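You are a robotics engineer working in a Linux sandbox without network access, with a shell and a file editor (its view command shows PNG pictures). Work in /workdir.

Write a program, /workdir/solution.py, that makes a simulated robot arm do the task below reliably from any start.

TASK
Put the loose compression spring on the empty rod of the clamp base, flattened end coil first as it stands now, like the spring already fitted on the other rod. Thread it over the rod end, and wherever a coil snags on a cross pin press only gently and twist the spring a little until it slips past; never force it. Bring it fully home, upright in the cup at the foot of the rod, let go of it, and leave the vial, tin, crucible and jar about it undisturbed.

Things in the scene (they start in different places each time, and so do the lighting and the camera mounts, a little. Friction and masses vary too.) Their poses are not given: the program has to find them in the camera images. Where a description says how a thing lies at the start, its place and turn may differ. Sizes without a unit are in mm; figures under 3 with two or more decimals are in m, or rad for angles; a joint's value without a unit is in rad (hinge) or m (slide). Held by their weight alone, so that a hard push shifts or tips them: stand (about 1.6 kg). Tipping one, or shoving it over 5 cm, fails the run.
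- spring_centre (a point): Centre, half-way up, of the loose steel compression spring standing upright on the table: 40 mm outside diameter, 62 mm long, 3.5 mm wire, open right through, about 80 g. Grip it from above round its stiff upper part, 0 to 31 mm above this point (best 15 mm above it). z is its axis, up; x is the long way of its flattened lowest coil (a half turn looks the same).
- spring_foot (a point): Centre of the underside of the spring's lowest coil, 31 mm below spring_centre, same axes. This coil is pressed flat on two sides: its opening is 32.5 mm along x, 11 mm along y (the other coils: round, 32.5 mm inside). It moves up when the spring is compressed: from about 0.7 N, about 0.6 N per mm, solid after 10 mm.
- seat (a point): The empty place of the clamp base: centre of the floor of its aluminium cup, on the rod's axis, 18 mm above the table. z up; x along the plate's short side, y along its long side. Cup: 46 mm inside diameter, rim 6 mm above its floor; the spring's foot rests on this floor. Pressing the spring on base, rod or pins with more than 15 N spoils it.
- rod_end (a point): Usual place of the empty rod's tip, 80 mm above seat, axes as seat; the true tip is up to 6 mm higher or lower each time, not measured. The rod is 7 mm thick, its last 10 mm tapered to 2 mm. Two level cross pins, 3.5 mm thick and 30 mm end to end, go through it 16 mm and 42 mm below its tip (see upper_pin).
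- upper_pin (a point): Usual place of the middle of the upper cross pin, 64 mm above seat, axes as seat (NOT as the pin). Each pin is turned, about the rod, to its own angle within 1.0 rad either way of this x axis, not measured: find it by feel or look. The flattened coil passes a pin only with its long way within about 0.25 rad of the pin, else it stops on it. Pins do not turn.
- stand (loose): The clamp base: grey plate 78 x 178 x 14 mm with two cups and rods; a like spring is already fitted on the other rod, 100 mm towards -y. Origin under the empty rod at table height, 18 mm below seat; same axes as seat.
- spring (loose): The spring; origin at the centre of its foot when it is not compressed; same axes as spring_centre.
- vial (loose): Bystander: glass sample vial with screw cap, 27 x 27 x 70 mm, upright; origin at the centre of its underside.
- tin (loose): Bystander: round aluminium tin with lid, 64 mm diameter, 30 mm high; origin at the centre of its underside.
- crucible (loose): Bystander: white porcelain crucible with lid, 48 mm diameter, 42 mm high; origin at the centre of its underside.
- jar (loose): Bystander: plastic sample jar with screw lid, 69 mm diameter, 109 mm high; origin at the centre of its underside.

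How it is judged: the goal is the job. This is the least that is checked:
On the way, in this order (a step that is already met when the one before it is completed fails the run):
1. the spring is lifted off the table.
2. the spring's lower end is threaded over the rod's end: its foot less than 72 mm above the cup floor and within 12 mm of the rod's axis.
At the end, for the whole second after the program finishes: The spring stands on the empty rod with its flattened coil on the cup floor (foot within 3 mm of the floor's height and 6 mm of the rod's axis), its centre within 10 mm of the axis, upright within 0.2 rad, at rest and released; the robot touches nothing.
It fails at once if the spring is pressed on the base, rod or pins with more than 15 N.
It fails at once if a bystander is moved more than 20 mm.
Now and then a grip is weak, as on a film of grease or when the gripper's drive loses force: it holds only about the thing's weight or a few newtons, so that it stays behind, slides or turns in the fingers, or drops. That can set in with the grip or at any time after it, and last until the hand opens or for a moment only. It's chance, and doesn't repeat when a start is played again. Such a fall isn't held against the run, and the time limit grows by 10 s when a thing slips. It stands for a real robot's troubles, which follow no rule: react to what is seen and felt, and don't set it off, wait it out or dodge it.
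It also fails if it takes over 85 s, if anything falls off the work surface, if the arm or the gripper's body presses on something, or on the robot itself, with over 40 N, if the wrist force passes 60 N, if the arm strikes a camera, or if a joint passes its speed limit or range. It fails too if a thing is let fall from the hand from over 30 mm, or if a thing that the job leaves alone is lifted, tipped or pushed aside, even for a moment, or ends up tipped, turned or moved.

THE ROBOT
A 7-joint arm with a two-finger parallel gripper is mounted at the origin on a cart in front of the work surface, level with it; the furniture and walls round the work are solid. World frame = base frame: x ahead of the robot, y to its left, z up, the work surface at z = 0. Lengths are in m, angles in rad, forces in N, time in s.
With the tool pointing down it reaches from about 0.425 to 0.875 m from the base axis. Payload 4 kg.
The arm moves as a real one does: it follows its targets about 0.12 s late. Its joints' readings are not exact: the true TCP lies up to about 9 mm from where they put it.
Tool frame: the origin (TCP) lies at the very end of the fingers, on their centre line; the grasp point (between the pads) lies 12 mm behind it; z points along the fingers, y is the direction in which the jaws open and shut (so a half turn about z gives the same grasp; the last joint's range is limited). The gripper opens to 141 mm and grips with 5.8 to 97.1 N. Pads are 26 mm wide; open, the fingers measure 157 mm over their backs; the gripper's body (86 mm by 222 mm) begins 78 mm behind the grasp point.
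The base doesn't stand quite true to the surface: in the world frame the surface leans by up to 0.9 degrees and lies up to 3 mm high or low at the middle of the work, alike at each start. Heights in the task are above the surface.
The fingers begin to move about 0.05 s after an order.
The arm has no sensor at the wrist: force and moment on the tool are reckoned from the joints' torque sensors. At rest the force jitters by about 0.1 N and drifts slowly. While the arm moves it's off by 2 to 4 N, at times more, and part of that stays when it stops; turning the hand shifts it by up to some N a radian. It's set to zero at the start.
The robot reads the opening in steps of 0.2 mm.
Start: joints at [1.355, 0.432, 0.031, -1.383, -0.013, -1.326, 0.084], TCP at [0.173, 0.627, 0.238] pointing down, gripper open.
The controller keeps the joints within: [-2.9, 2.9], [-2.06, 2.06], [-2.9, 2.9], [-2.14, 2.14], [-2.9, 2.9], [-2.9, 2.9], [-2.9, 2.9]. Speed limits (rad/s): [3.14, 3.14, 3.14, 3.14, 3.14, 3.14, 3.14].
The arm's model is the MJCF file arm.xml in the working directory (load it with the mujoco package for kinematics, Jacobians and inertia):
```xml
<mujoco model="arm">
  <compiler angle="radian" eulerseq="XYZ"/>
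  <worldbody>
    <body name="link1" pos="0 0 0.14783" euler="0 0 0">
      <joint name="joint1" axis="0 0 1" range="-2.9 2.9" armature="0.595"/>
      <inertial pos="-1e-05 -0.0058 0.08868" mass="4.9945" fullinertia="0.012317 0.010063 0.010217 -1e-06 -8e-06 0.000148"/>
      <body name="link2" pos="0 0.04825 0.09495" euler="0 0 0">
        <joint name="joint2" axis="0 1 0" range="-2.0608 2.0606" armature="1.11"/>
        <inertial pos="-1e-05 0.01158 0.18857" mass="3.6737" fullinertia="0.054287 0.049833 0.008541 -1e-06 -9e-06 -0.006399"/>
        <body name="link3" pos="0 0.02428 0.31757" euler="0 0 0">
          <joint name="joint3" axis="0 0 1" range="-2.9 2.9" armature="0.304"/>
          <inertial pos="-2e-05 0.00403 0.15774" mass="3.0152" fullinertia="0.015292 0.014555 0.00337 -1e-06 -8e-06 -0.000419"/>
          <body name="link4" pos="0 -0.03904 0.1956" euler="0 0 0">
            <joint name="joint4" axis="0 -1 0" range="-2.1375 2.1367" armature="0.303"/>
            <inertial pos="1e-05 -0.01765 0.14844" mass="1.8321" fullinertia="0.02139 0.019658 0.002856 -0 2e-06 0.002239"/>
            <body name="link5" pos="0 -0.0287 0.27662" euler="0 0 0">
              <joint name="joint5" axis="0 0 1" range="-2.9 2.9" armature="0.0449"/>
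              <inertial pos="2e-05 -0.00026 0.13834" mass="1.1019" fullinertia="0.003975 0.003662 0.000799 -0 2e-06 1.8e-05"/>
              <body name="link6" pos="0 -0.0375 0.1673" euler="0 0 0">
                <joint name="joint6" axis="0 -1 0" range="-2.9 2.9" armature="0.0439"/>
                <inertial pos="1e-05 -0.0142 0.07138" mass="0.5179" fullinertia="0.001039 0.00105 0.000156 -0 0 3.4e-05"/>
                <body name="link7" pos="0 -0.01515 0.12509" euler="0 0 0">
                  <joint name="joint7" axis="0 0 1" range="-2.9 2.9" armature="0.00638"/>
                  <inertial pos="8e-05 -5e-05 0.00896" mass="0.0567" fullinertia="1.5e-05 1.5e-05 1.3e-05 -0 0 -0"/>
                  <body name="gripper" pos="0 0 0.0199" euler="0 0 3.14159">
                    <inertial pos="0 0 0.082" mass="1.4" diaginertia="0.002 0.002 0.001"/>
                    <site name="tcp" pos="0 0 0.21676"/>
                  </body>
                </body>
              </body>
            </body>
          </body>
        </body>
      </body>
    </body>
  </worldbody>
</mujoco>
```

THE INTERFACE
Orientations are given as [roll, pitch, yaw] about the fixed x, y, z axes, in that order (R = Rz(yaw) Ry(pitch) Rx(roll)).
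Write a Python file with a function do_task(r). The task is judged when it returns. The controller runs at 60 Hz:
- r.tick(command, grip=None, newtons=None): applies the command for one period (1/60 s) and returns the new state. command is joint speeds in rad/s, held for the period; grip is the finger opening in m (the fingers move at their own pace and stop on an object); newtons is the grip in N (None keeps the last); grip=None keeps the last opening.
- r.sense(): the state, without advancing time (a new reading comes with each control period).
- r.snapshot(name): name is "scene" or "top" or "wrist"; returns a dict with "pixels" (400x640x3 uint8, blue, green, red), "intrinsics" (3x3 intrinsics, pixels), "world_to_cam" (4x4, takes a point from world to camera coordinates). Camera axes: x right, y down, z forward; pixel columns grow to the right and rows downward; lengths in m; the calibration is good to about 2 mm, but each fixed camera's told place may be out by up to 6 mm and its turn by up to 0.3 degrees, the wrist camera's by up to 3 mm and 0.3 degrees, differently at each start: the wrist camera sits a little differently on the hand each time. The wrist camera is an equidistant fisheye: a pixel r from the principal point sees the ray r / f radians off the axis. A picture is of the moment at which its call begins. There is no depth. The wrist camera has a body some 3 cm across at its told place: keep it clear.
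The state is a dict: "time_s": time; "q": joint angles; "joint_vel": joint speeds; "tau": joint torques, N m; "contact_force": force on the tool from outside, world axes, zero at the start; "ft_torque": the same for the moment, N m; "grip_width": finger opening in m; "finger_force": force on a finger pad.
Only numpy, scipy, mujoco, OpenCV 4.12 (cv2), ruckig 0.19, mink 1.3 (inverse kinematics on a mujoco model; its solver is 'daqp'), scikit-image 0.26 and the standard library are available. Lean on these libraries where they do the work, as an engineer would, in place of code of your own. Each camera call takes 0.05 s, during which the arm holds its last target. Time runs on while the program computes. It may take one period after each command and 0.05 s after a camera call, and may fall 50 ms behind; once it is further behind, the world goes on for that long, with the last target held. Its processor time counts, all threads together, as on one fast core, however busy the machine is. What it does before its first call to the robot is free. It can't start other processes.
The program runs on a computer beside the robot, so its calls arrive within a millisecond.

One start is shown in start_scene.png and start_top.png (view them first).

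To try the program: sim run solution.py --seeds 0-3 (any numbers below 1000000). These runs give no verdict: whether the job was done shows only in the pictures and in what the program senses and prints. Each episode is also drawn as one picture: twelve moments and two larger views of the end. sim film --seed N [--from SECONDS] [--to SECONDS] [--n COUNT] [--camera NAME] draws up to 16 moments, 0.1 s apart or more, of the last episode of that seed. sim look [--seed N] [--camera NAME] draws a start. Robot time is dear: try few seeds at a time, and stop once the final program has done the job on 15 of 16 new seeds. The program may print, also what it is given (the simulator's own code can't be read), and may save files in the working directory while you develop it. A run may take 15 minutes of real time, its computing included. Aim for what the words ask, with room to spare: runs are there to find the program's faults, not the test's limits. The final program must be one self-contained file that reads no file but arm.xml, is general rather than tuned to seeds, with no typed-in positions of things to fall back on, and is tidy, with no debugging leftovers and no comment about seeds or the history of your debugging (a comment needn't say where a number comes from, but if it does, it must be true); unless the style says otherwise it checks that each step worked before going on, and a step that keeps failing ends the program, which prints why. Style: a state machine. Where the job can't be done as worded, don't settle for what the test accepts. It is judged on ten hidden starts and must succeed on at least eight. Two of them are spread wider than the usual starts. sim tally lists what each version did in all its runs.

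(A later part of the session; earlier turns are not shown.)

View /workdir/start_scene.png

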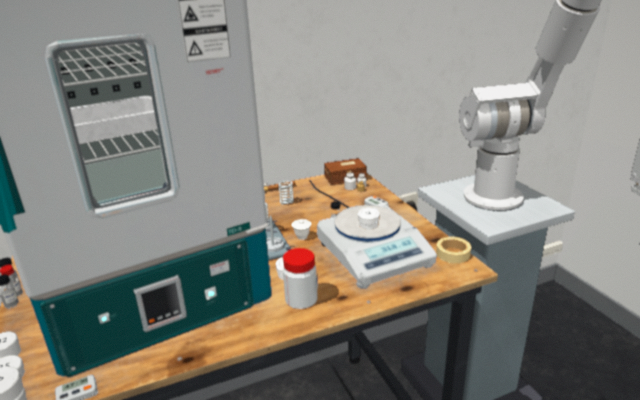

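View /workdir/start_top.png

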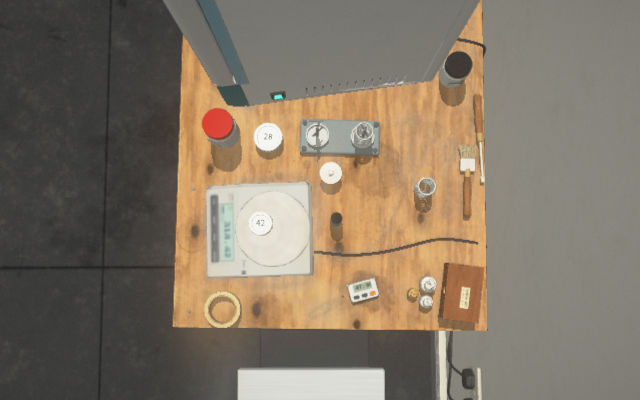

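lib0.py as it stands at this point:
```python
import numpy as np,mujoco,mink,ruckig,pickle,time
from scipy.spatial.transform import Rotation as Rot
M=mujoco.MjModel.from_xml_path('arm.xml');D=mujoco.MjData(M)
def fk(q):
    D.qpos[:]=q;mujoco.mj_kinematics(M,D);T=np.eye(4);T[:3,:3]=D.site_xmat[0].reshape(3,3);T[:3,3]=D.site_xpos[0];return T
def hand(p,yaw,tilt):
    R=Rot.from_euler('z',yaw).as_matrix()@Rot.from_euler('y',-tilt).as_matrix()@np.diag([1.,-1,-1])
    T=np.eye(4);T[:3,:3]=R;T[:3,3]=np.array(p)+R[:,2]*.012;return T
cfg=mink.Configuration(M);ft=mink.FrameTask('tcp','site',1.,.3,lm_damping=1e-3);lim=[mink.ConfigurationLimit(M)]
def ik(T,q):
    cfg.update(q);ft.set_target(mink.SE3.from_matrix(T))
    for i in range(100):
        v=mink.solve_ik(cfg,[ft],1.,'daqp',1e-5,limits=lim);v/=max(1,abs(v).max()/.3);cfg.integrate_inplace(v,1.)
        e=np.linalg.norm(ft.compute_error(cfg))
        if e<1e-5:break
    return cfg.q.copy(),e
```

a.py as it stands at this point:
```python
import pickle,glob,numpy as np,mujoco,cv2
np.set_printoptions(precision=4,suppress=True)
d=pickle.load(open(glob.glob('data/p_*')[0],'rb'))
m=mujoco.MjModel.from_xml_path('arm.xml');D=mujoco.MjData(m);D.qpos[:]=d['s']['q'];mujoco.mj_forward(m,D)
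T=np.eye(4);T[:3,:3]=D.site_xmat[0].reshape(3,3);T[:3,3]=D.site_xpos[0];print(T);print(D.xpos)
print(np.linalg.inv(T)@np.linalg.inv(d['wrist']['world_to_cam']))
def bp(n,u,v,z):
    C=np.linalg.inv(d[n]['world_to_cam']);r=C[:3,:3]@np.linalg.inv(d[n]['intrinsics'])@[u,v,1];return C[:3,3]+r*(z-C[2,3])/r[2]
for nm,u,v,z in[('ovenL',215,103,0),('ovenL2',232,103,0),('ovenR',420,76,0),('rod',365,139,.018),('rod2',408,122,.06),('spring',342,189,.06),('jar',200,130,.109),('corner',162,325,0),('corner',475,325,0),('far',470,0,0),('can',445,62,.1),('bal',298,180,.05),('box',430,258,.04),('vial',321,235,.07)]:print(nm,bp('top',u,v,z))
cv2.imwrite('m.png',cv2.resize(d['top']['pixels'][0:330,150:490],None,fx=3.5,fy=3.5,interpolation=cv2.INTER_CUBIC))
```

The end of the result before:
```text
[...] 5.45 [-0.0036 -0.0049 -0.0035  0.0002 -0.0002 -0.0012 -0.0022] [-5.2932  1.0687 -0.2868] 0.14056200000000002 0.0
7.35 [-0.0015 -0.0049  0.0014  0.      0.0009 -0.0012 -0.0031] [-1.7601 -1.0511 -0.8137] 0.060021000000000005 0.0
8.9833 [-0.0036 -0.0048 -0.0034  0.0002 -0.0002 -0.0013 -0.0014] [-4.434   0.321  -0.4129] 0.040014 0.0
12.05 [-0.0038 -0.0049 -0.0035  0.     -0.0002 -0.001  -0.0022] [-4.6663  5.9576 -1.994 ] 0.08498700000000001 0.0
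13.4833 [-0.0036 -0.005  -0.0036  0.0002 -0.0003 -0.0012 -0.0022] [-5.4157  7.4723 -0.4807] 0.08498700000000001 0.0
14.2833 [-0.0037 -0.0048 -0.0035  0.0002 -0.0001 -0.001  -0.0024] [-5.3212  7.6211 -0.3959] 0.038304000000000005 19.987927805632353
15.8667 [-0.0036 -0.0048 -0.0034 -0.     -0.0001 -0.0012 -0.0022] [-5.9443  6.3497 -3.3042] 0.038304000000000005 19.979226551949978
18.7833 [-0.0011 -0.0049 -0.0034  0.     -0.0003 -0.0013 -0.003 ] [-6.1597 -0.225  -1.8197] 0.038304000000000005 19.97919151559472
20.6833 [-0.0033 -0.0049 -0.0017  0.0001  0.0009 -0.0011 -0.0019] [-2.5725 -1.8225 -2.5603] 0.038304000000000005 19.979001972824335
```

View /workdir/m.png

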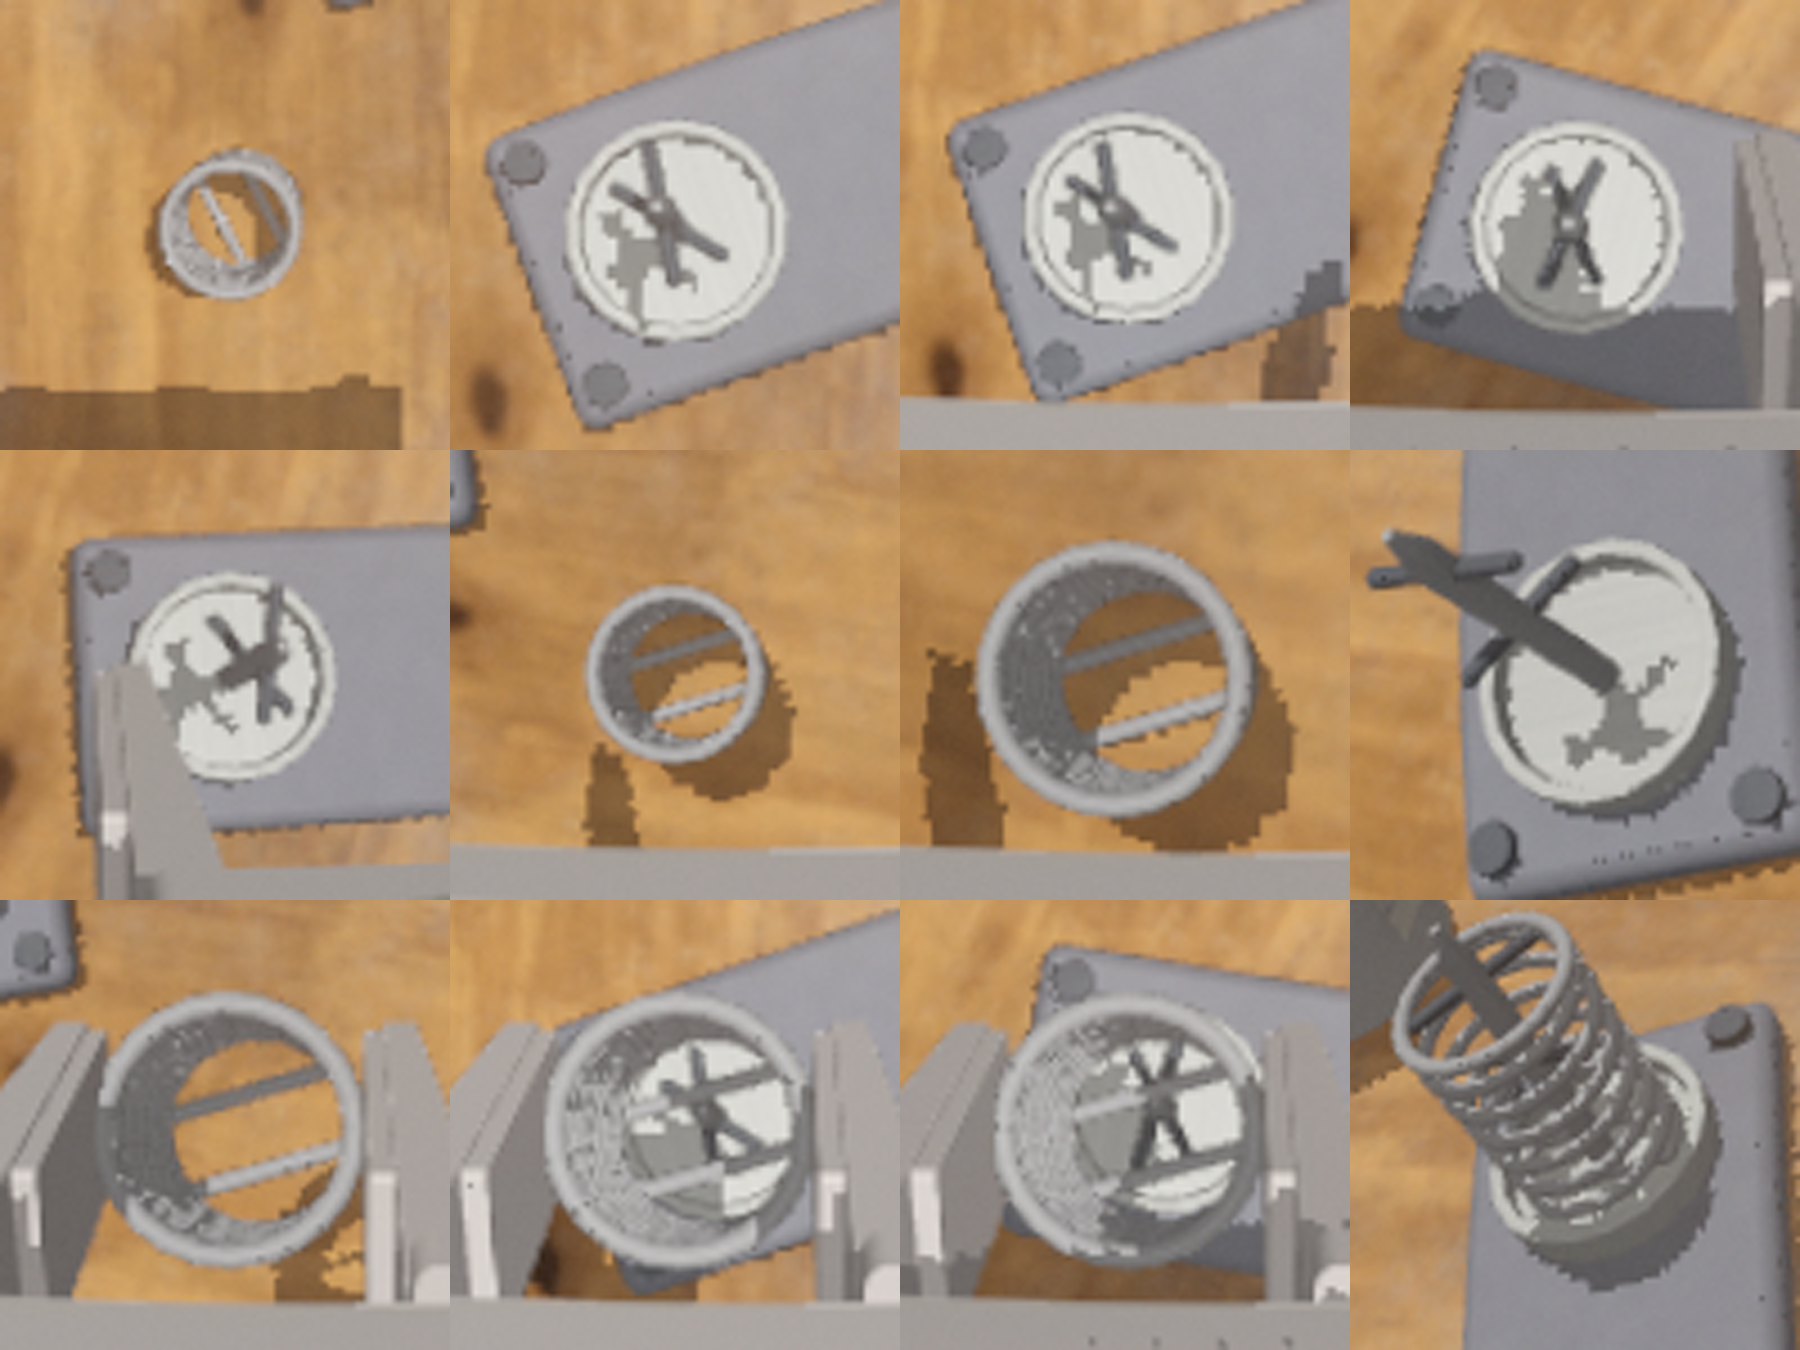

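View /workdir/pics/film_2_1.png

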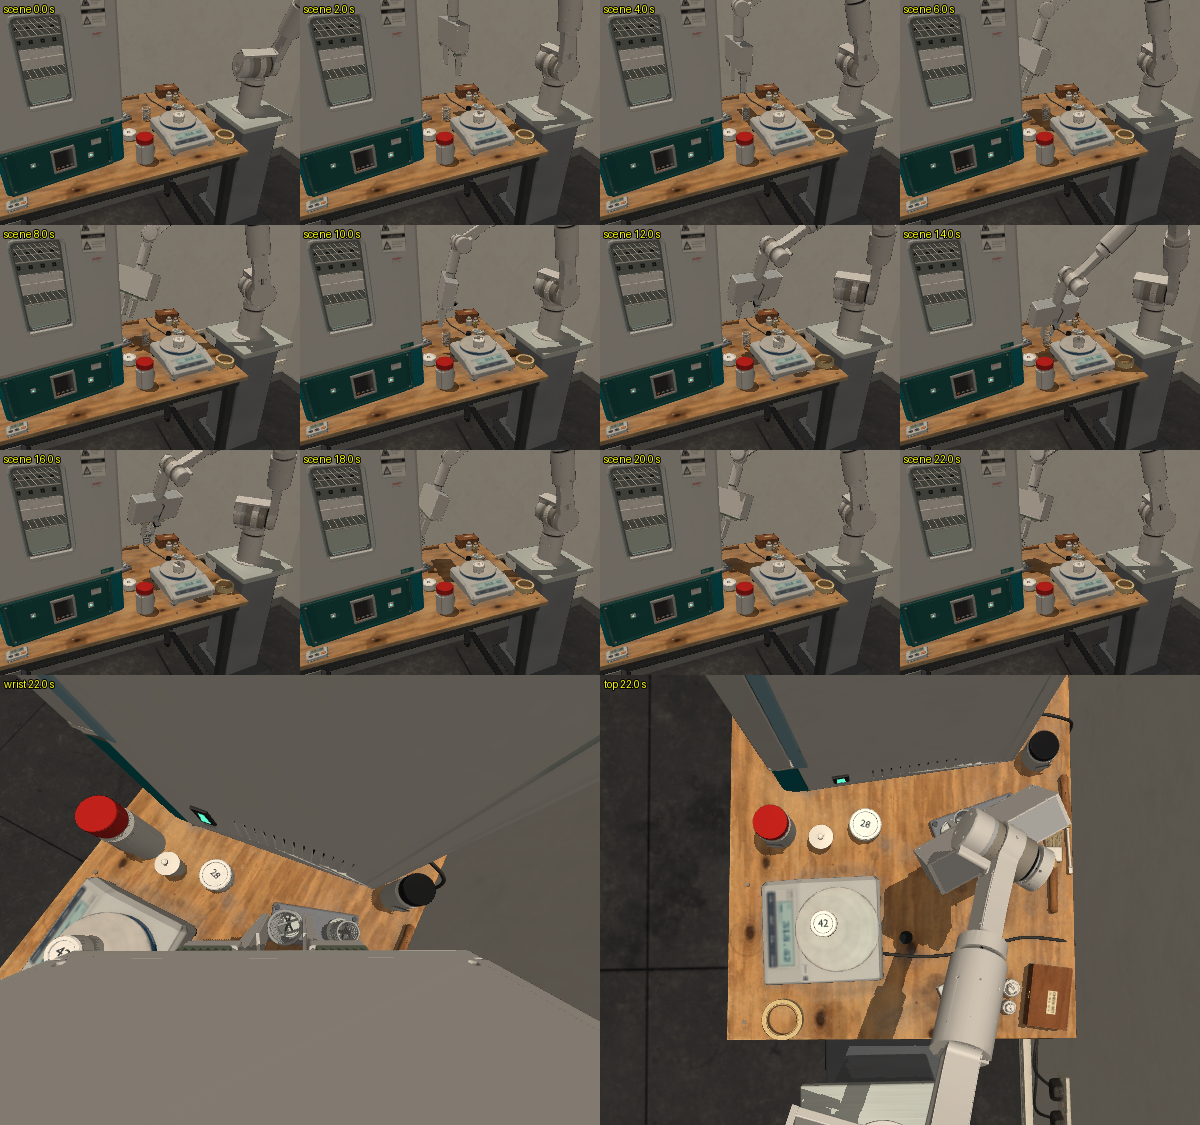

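```bash
cd /workdir; python -c "import matplotlib" ; cat > a.py <<'E'
from lib0 import *
import cv2,itertools
np.set_printoptions(precision=2,suppress=True,linewidth=170)
sh,log=pickle.load(open('data/e1.pk','rb'))
out=[]
for s in [s for s in sh if s['n']!='wrist'][3:]:
    T=fk(s['s']['q']);A=s['world_to_cam']@T
    def pr(p):
        c=A[:3,:3]@p+A[:3,3];u=s['intrinsics']@c;return u[:2]/u[2]
    c=pr(np.array([0,0,-.12])).astype(int);x0,y0=max(0,c[0]-100),max(0,c[1]-100)
    im=cv2.resize(s['pixels'][y0:y0+200,x0:x0+200],None,fx=3,fy=3,interpolation=cv2.INTER_CUBIC)
    for p in itertools.product((-.043,.043),(-.111,.111),(-.09,-.2)):
        cv2.circle(im,tuple(((pr(np.array(p))-[x0,y0]+.5)*3).astype(int).tolist()),3,(0,0,255) if p[0]>0 else (255,0,0),-1)
    out.append(im)
cv2.imwrite('m.png',np.vstack([np.hstack(out[0::2]),np.hstack(out[1::2])]))
for i,(qt,s) in enumerate(log):
    if 12.0<s['time_s']<16.2 and i%5==0:
        print(round(s['time_s'],2),(s['q']-qt)*1e3,fk(s['q'])[:3,3]*1e3,s['contact_force'],s['ft_torque'],round(s['grip_width']*1e3,1),round(s['finger_force'],1))
E
python a.py
```

View /workdir/m.png

```text
12.12 [-3.56 -5.51 -3.74  0.46 -0.38 -2.05 -2.31] [524.04 -97.14 151.34] [-4.58  5.97 -1.93] [ 0.61 -0.05 -0.55] 85.0 0.0
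12.2 [ -1.05 -11.39  -6.46   4.59  -2.62 -12.32  -3.19] [523.99 -97.21 151.08] [-4.59  6.12 -1.77] [ 0.6  -0.06 -0.54] 85.0 0.0
12.28 [  5.15 -24.88 -13.94  15.85  -9.04 -32.9   -5.07] [526.34 -97.56 149.01] [-4.87  6.63  0.94] [ 0.47 -0.11 -0.6 ] 85.0 0.0
12.37 [ 10.94 -40.16 -21.38  26.1  -14.77 -54.62  -7.3 ] [528.57 -97.63 139.  ] [-5.54  5.94  0.46] [ 0.46 -0.08 -0.64] 85.0 0.0
12.45 [ 14.76 -49.31 -24.93  31.58 -17.46 -69.21  -8.74] [529.74 -96.69 120.57] [-5.71  7.08  1.11] [ 0.42 -0.06 -0.65] 85.0 0.0
12.53 [ 15.1  -49.31 -24.77  31.66 -17.45 -70.23  -8.87] [530.23 -96.15  97.84] [-5.22  7.94  0.36] [ 0.41 -0.04 -0.61] 85.0 0.0
12.62 [ 11.64 -39.44 -20.74  25.62 -14.23 -56.74  -7.54] [529.33 -96.29  75.37] [-5.29  8.62 -0.79] [ 0.45 -0.02 -0.64] 85.0 0.0
12.7 [  5.87 -23.82 -14.53  15.99  -9.16 -34.44  -5.34] [527.68 -96.9   58.06] [-6.2   8.22 -1.55] [ 0.5  -0.01 -0.7 ] 85.0 0.0
12.78 [  0.87 -11.35  -9.38   8.03  -4.86 -15.41  -3.48] [526.54 -97.42  48.33] [-7.15  7.69 -2.  ] [ 0.53 -0.05 -0.77] 85.0 0.0
12.87 [-1.56 -6.45 -6.74  4.07 -2.59 -6.28 -2.61] [526.05 -97.44  44.45] [-5.97  7.79 -1.4 ] [ 0.5  -0.04 -0.69] 85.0 0.0
12.95 [-2.28 -5.43 -5.49  2.52 -1.59 -2.99 -2.33] [525.92 -97.11  43.21] [-5.73  7.8  -0.95] [ 0.53 -0.05 -0.65] 85.0 0.0
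13.03 [-2.74 -5.35 -4.81  1.69 -1.09 -1.91 -2.24] [525.67 -96.96  42.71] [-5.51  7.26 -0.71] [ 0.5  -0.05 -0.63] 85.0 0.0
13.12 [-3.03 -5.35 -4.34  1.13 -0.78 -1.52 -2.21] [525.4  -96.87  42.4 ] [-5.48  7.33 -0.88] [ 0.5  -0.04 -0.64] 85.0 0.0
13.2 [-3.26 -5.35 -4.02  0.76 -0.58 -1.37 -2.21] [525.19 -96.83  42.2 ] [-5.87  7.09 -0.71] [ 0.49 -0.04 -0.64] 85.0 0.0
13.28 [-3.42 -5.35 -3.82  0.52 -0.46 -1.29 -2.21] [525.04 -96.81  42.06] [-5.53  7.46 -0.64] [ 0.49 -0.05 -0.64] 85.0 0.0
13.37 [-3.52 -5.35 -3.69  0.38 -0.37 -1.25 -2.21] [524.94 -96.8   41.98] [-5.37  7.33 -0.53] [ 0.48 -0.04 -0.63] 85.0 0.0
13.6 [-3.64 -4.8  -3.54  0.2  -0.35 -1.23 -2.21] [524.73 -96.87  41.68] [-5.31  7.53 -0.4 ] [ 0.47 -0.05 -0.62] 85.0 0.0
13.68 [-3.65 -4.77 -3.52  0.18 -0.35 -1.24 -2.21] [524.71 -96.87  41.66] [-5.28  7.56 -0.56] [ 0.47 -0.03 -0.62] 81.9 0.0
13.77 [-3.65 -4.76 -3.51  0.17 -0.35 -1.24 -2.21] [524.7  -96.87  41.65] [-5.31  7.61 -0.57] [ 0.47 -0.05 -0.62] 71.8 0.0
13.85 [-3.65 -4.76 -3.51  0.16 -0.35 -1.24 -2.21] [524.69 -96.87  41.65] [-5.35  7.63 -0.6 ] [ 0.48 -0.04 -0.62] 60.4 0.0
13.93 [-3.65 -4.76 -3.5   0.15 -0.05 -1.24 -2.21] [524.67 -96.81  41.61] [-5.44  7.72 -0.71] [ 0.5  -0.03 -0.63] 48.6 0.0
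14.02 [-3.64 -4.78 -3.51  0.17 -0.07 -0.86 -2.32] [524.82 -96.79  41.63] [-4.94  7.33 -0.72] [ 0.46 -0.11 -0.61] 38.5 20.1
14.1 [-3.65 -4.77 -3.52  0.16 -0.06 -0.98 -2.39] [524.77 -96.8   41.62] [-5.54  7.58 -0.41] [ 0.45 -0.03 -0.62] 38.3 20.0
14.18 [-3.66 -4.77 -3.52  0.16 -0.06 -0.97 -2.39] [524.77 -96.81  41.62] [-5.18  7.4  -0.29] [ 0.47 -0.03 -0.61] 38.3 20.0
14.42 [-3.68 -4.69 -3.48  0.11 -0.03 -0.85 -2.38] [524.76 -96.8   41.62] [-5.5   7.55 -0.57] [ 0.46 -0.04 -0.62] 38.3 20.0
14.5 [-4.93 -1.39 -2.17 -2.05  1.06  4.32 -1.86] [524.77 -96.8   41.62] [-5.48  7.64 -0.57] [ 0.47 -0.02 -0.62] 38.3 20.0
14.58 [ -9.88  11.72   3.19 -10.85   5.53  24.68   0.25] [524.58 -96.74  41.68] [-4.95  7.04 -1.64] [ 0.46 -0.1  -0.59] 38.3 20.0
14.67 [-17.97  29.29  12.41 -23.11  12.7   45.4    3.33] [522.32 -96.19  46.89] [-5.47  7.92 -4.37] [ 0.7  -0.03 -0.65] 38.3 20.0
14.75 [-24.61  43.22  18.15 -32.52  17.12  64.74   5.4 ] [522.8  -96.27  62.19] [-4.86  7.07 -4.06] [ 0.68 -0.04 -0.6 ] 38.3 20.0
14.83 [-27.94  49.65  20.56 -36.45  19.1   75.98   6.51] [524.8  -96.02  84.8 ] [-4.56  8.4  -3.04] [ 0.64 -0.06 -0.58] 38.3 20.0
14.92 [-25.66  46.53  19.07 -34.45  18.1   72.73   6.19] [525.75 -95.3  110.73] [-6.6   8.71 -1.36] [ 0.52 -0.08 -0.75] 38.3 20.0
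15.0 [-18.04  34.08  14.55 -26.4   14.5   55.31   4.34] [525.69 -93.75 134.94] [-4.63  7.37 -1.15] [ 0.81 -0.06 -0.55] 38.3 20.0
15.08 [-12.4   17.83   7.64 -15.89   8.82  31.92   1.97] [524.68 -94.96 153.09] [-4.96  5.81 -0.51] [ 0.57 -0.08 -0.58] 38.3 20.0
15.17 [-7.79  5.2   2.2  -8.04  4.64 11.82 -0.15] [523.07 -95.9  163.01] [-6.15  5.63 -0.52] [ 0.52 -0.03 -0.66] 38.3 20.0
15.25 [-5.55 -0.38 -0.36 -4.16  2.44  3.14 -1.26] [522.69 -96.33 167.18] [-5.36  6.51 -2.58] [ 0.67 -0.04 -0.6 ] 38.3 20.0
15.33 [-4.66 -2.22 -1.42 -2.6   1.5   0.21 -1.71] [522.71 -96.53 168.74] [-5.59  6.53 -3.15] [ 0.72 -0.04 -0.63] 38.3 20.0
15.42 [-4.24 -3.04 -2.08 -1.7   0.92 -0.71 -1.91] [522.97 -96.7  169.57] [-5.26  6.55 -2.79] [ 0.67 -0.05 -0.61] 38.3 20.0
15.5 [-4.   -3.6  -2.56 -1.06  0.54 -1.   -2.02] [523.26 -96.83 170.15] [-5.09  6.28 -2.93] [ 0.69 -0.05 -0.58] 38.3 20.0
15.58 [-3.83 -4.04 -2.91 -0.62  0.3  -1.1  -2.08] [523.51 -96.91 170.57] [-5.53  6.15 -3.15] [ 0.71 -0.06 -0.62] 38.3 20.0
15.67 [-3.72 -4.37 -3.13 -0.34  0.14 -1.14 -2.12] [523.67 -96.96 170.86] [-5.63  6.27 -3.17] [ 0.72 -0.05 -0.63] 38.3 20.0
15.75 [-3.64 -4.59 -3.28 -0.15  0.03 -1.16 -2.15] [523.78 -96.99 171.05] [-5.9   6.52 -3.2 ] [ 0.7  -0.06 -0.65] 38.3 20.0
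15.98 [-3.56 -4.85 -3.45  0.06 -0.12 -1.18 -2.17] [523.92 -97.04 171.27] [-6.1   6.52 -3.29] [ 0.7  -0.05 -0.67] 38.3 20.0
16.07 [-2.18 -4.67 -4.41  0.05 -0.71 -1.65  0.87] [523.94 -97.03 171.3 ] [-6.22  6.46 -3.26] [ 0.71 -0.07 -0.69] 38.3 20.0
16.15 [ 4.55 -3.74 -9.23 -0.11 -3.63 -4.06 14.09] [523.99 -97.1  171.37] [-5.97  6.93 -3.51] [ 0.8  -0.06 -0.67] 38.3 20.0
Traceback (most recent call last):
  File "<string>", line 1, in <module>
    import matplotlib
ModuleNotFoundError: No module named 'matplotlib'
```

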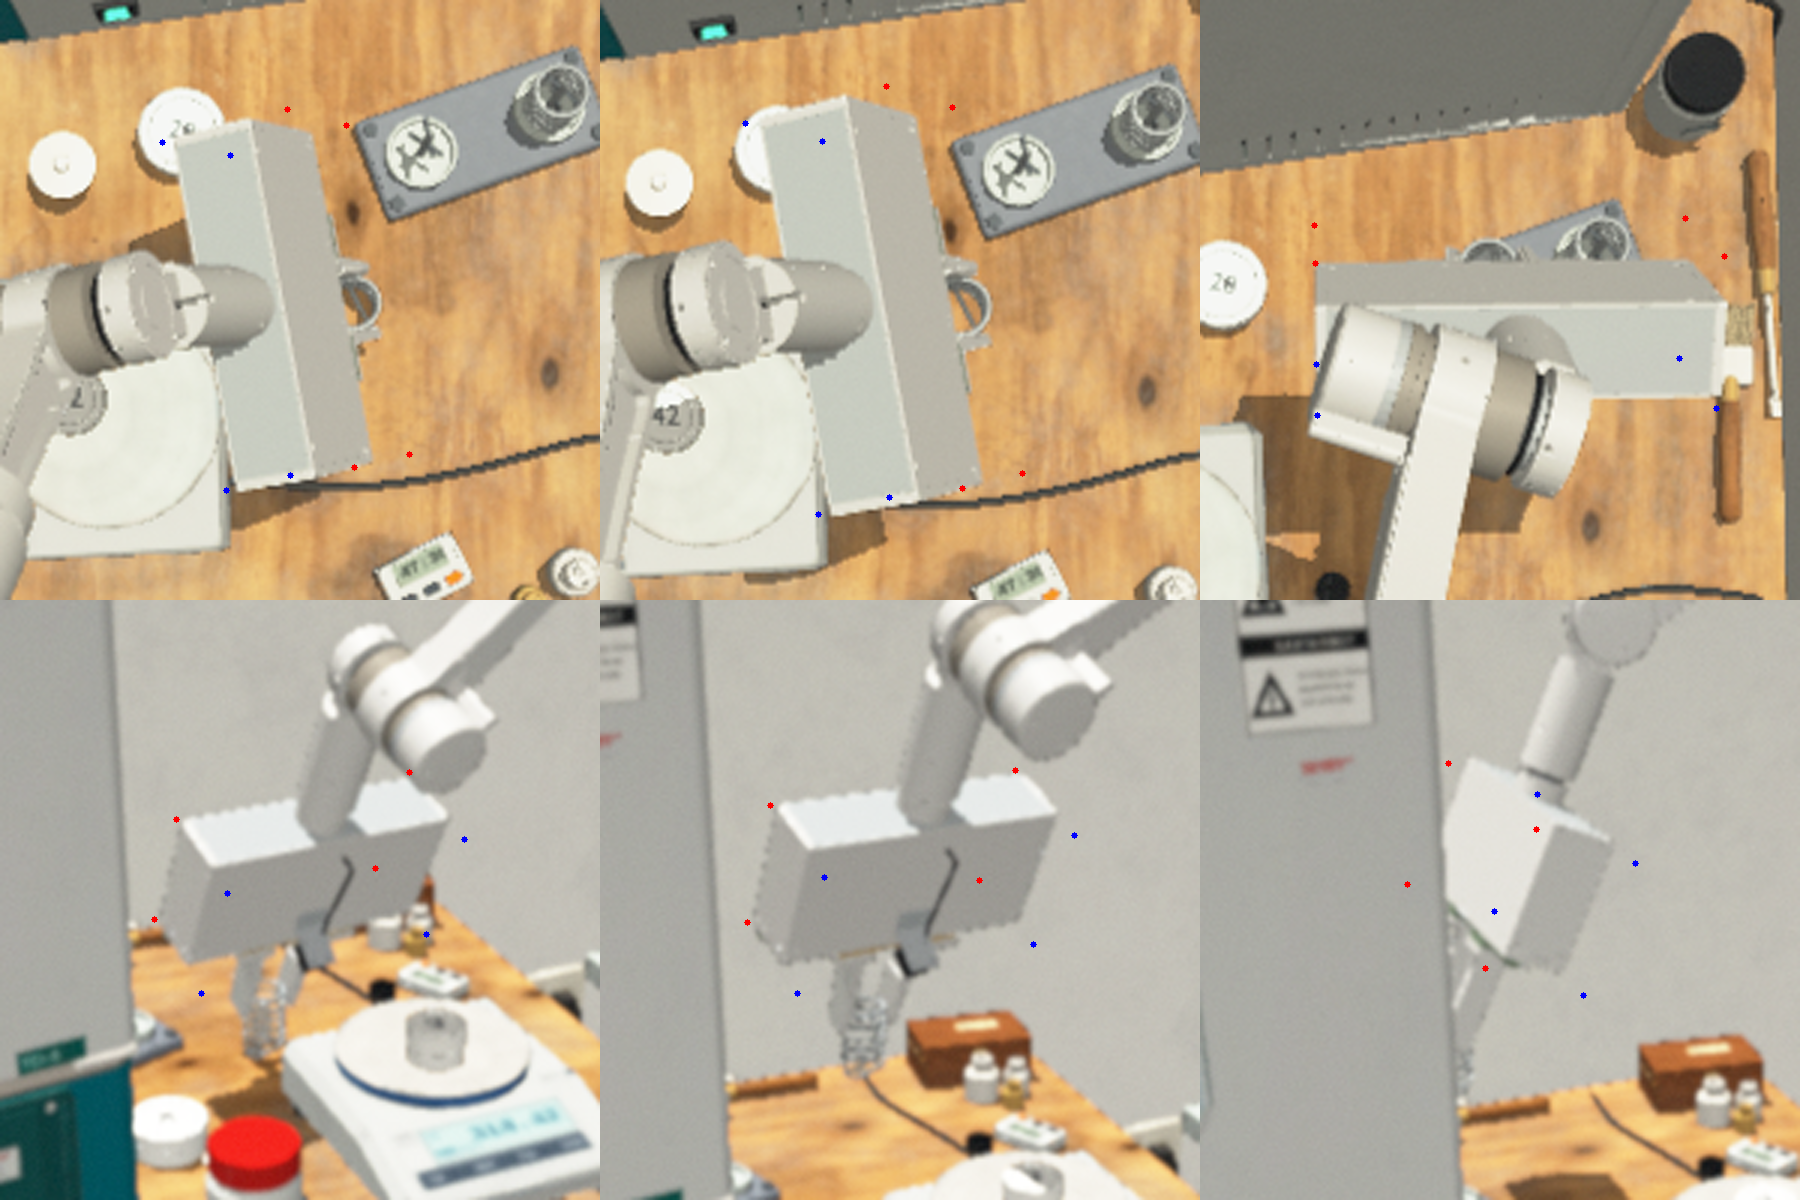

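```bash
cd /workdir; cat > a.py <<'E'
from lib0 import *
import cv2,itertools,glob
np.set_printoptions(precision=3,suppress=True,linewidth=170)
sh,log=pickle.load(open('data/e1.pk','rb'))
fx=[s for s in sh if s['n']!='wrist'][3:]
def ray(s,u,frame):
    C=frame@np.linalg.inv(s['world_to_cam']);K=s['intrinsics'];d=(np.array(u,float)-K[:2,2])/K[0,0]
    if s['n']=='wrist':t=np.linalg.norm(d);d=d/t*np.tan(t)
    d=C[:3,:3]@np.r_[d,1];return C[:3,3],d/np.linalg.norm(d)
def tri(rs):
    A=sum(np.eye(3)-np.outer(d,d) for o,d in rs);b=sum((np.eye(3)-np.outer(d,d))@o for o,d in rs);p=np.linalg.solve(A,b);return p*1e3,np.array([np.linalg.norm(np.cross(p-o,d)) for o,d in rs])*1e3
def R(k,u):
    s=fx[k];T=fk(s['s']['q']);A=s['world_to_cam']@T;c=s['intrinsics']@(A@[0,0,-.12,1])[:3];c=(c[:2]/c[2]).astype(int);o=np.maximum(0,c-100)
    return ray(s,np.array(u)/3-.5+o,np.linalg.inv(T))
print('top +x end A',tri([R(2,(247,96)),R(3,(178,205))]))
print('top -x end A',tri([R(2,(161,126)),R(3,(213,251))]))
print('top -x end B',tri([R(2,(233,516)),R(3,(457,210))]))
print('top +x end B',tri([R(2,(318,503)),R(3,(425,170))]))
print('bot +x end A',tri([R(2,(316,117)),R(3,(155,325))]))
w=[s for s in sh if s['n']=='wrist']
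I=np.eye(4)
print('switch',tri([ray(w[0],(172,16),I),ray(w[1],(98,45),I),ray(w[2],(113,156),I),ray(w[4],(196,83),I)]))
print('can',tri([ray(w[2],(452,97),I),ray(w[5],(145,39),I),ray(w[4],(527,137),I)]))
print('tin42',tri([ray(w[0],(146,229),I),ray(w[3],(40,237),I),ray(sh[0],(248,222),I)]))
for k,us in((1,[(300,5)]),(2,[(200,147),(300,131),(380,126)]),(5,[(135,250),(140,170)]),(6,[(76,250),(90,130)])):
  for u in us:
    o,d=ray(w[k],u,I);print(k,o,[ (o+d*(z-o[2])/d[2])[:2] for z in(0,.02)])
# servo lag
qt=np.array([l[0] for l in log]);q=np.array([l[1]['q'] for l in log]);v=np.gradient(qt,axis=0)*60
for j in range(7):
    A=np.c_[np.stack([qt[20-k:len(qt)-k,j] for k in range(20)],1)];dq=A[:,1:]-A[:,:1]
    X=np.c_[dq,np.ones(len(A)),np.tanh(np.gradient(q[20:,j])*60/.01)];c=np.linalg.lstsq(X,q[20:,j]-A[:,0],rcond=None)[0];print(j,'lag',(c[:19]*np.arange(1,20)).sum()/60,c[-2:]*1e3)
out=[]
for i in (11,12,15,17,20,22,23,25,30,31,32,36):
    b,g,r=cv2.split(cv2.imread(f'looks/top_{i}.png')[50:330,160:490].astype(np.float32))
    s=np.minimum(r-b,1.8*(g-b))/(r+b+10);l=np.median(s[s>.15]);print(i,l,np.median(s[:20,100:200]));out.append(np.clip(s/l*200+30,0,255))
cv2.imwrite('m.png',cv2.resize(np.vstack([np.hstack(out[i:i+4]) for i in(0,4,8)]),None,fx=1.4,fy=1.4))
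E
python a.py
```

View /workdir/m.png

```text
top +x end A (array([  25.988, -111.702, -212.047]), array([3.447, 3.447]))
top -x end A (array([ -27.187, -109.101, -210.202]), array([4.499, 4.499]))
top -x end B (array([ -25.744,  108.672, -211.463]), array([5.345, 5.345]))
top +x end B (array([  24.66 ,  110.008, -213.298]), array([4.96, 4.96]))
bot +x end A (array([  24.917, -111.87 , -101.45 ]), array([3.425, 3.425]))
switch (array([726.964,  77.418,  74.368]), array([0.65 , 0.336, 0.546, 0.721]))
can (array([ 796.546, -316.592,   55.908]), array([2.764, 1.847, 2.23 ]))
tin42 (array([456.025, 105.163, 112.026]), array([0.977, 0.766, 0.442]))
1 [ 0.623 -0.162  0.348] [array([ 0.765, -0.137]), array([ 0.757, -0.138])]
2 [ 0.635 -0.163  0.363] [array([ 0.756, -0.005]), array([ 0.749, -0.014])]
2 [ 0.635 -0.163  0.363] [array([ 0.773, -0.136]), array([ 0.765, -0.137])]
2 [ 0.635 -0.163  0.363] [array([ 0.78 , -0.237]), array([ 0.772, -0.233])]
5 [ 0.508 -0.096  0.362] [array([ 0.753, -0.037]), array([ 0.74, -0.04])]
5 [ 0.508 -0.096  0.362] [array([ 0.771, -0.144]), array([ 0.756, -0.142])]
6 [ 0.509 -0.095  0.252] [array([ 0.761, -0.035]), array([ 0.741, -0.04 ])]
6 [ 0.509 -0.095  0.252] [array([ 0.78 , -0.164]), array([ 0.758, -0.158])]
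0 lag 0.11023008640229175 [-4.125 -1.399]
1 lag 0.1136150931481156 [-5.284 -3.461]
2 lag 0.11444884753432755 [-3.503 -1.628]
3 lag 0.1258618899812272 [ 0.084 -2.432]
4 lag 0.11248485987482913 [-0.496 -1.46 ]
5 lag 0.11065755816896296 [-0.788 -2.618]
6 lag 0.11292647929804124 [-2.794 -0.468]
11 0.28333333 0.0044444446
12 0.27439025 -0.00456621
15 0.27150837 0.018867925
17 0.30996978 0.058252428
20 0.27642858 0.00625
22 0.28648648 0.021645023
23 0.30252102 0.033175357
25 0.27423823 0.015384615
30 0.2694915 -0.0044444446
31 0.2883117 0.005076142
32 0.2682927 -0.020833334
36 0.29815304 0.031111112
[ WARN:0@0.268] global loadsave.cpp:1063 imwrite_ Unsupported depth image for selected encoder is fallbacked to CV_8U.
```

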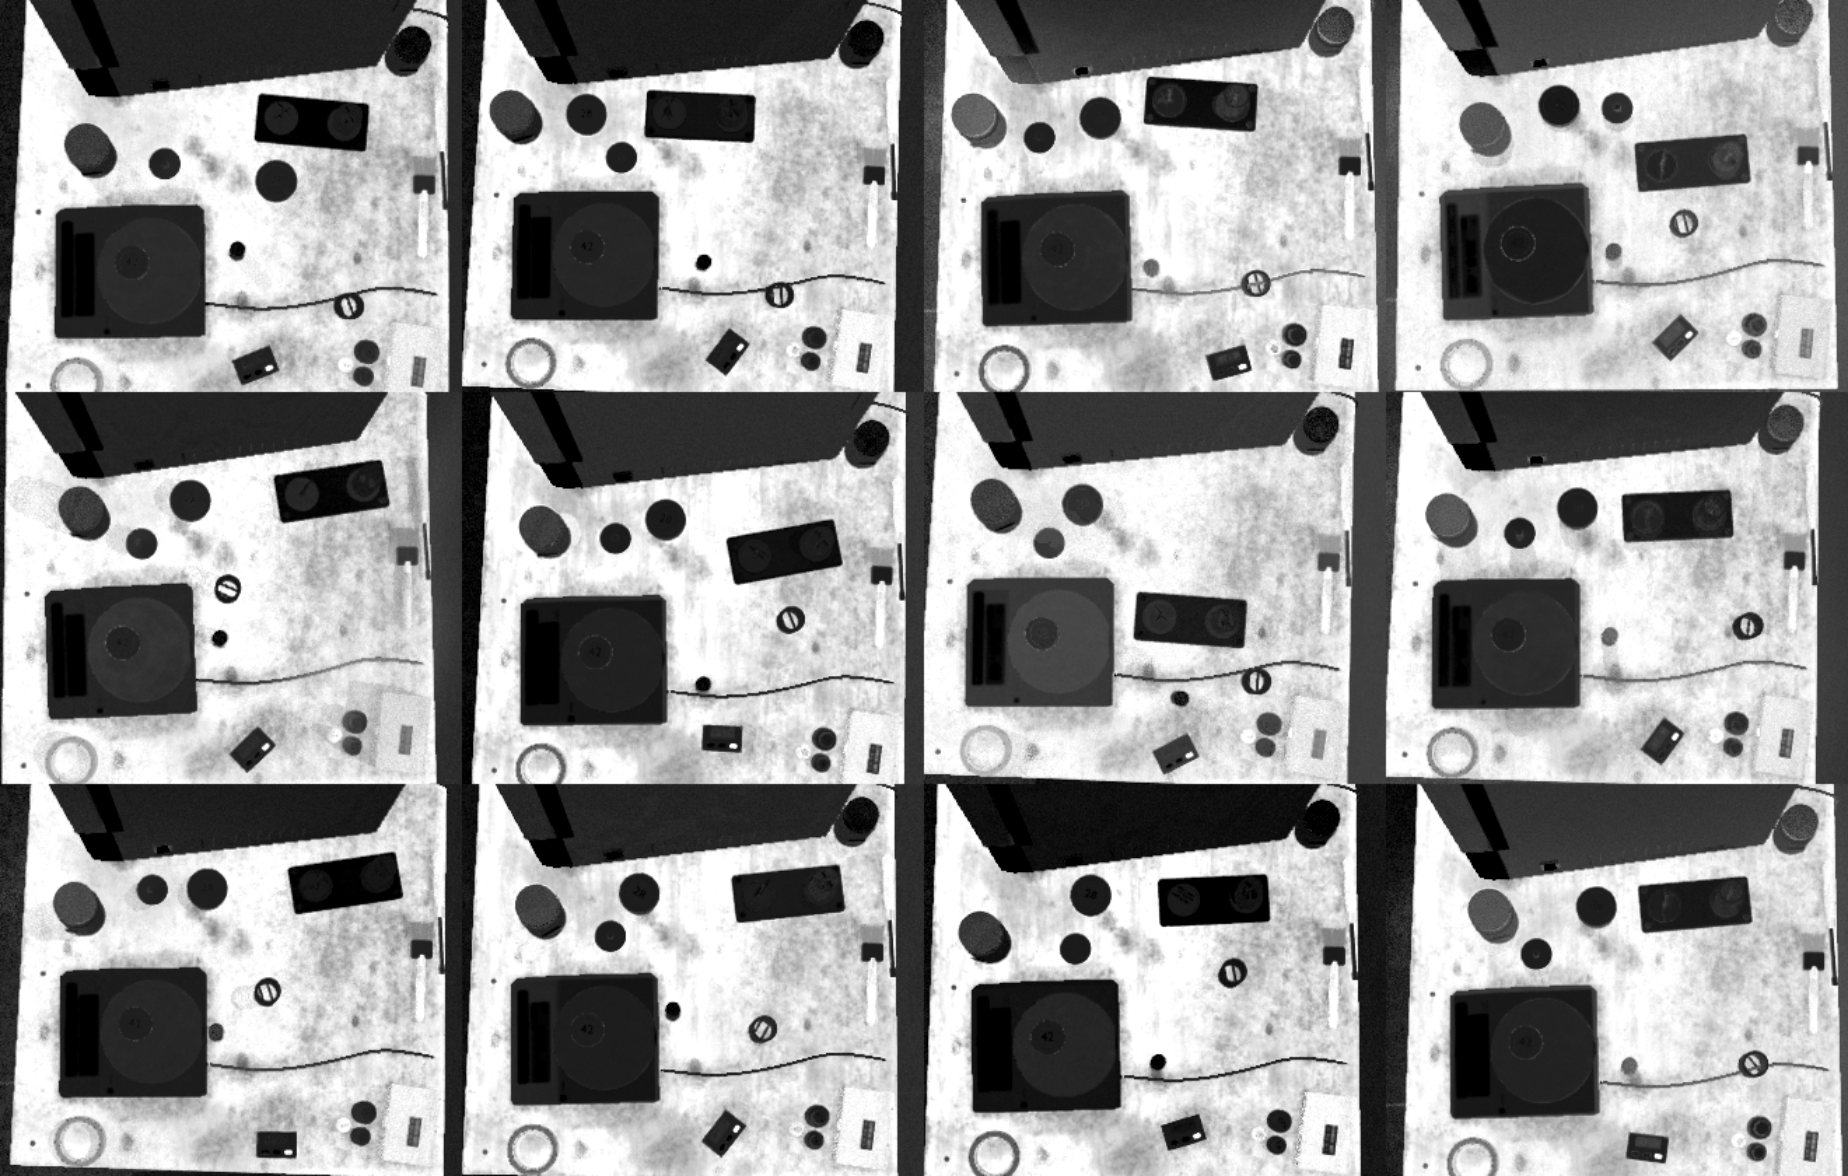

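```bash
cd /workdir; cat > a.py <<'E'
from lib0 import *
import cv2
sh,log=pickle.load(open('data/e1.pk','rb'))
w=[s for s in sh if s['n']=='wrist']
def proj(s,P):
    c=P@s['world_to_cam'][:3,:3].T+s['world_to_cam'][:3,3];K=s['intrinsics'];r=np.hypot(c[...,0],c[...,1])
    return (c[...,:2]*(np.arctan2(r,c[...,2])/r)[...,None]*K[0,0]+K[:2,2]).astype(np.float32)
Y,Z=np.meshgrid(np.arange(.2,-.3,-.001),np.arange(.3,-.02,-.001))
rows=[]
for off in(0,.008,.016):
  row=[]
  for k in(2,3,6):
    P=np.stack([.7545-.127*Y-off,Y,Z],-1);row.append(cv2.remap(w[k]['pixels'],proj(w[k],P),None,cv2.INTER_CUBIC))
  row.append(np.dstack([r[...,1] for r in row]))
  rows.append(np.hstack(row))
cv2.imwrite('m.png',np.clip(np.vstack(rows)*1.5,0,255).astype(np.uint8))
E
python a.py
```

View /workdir/m.png

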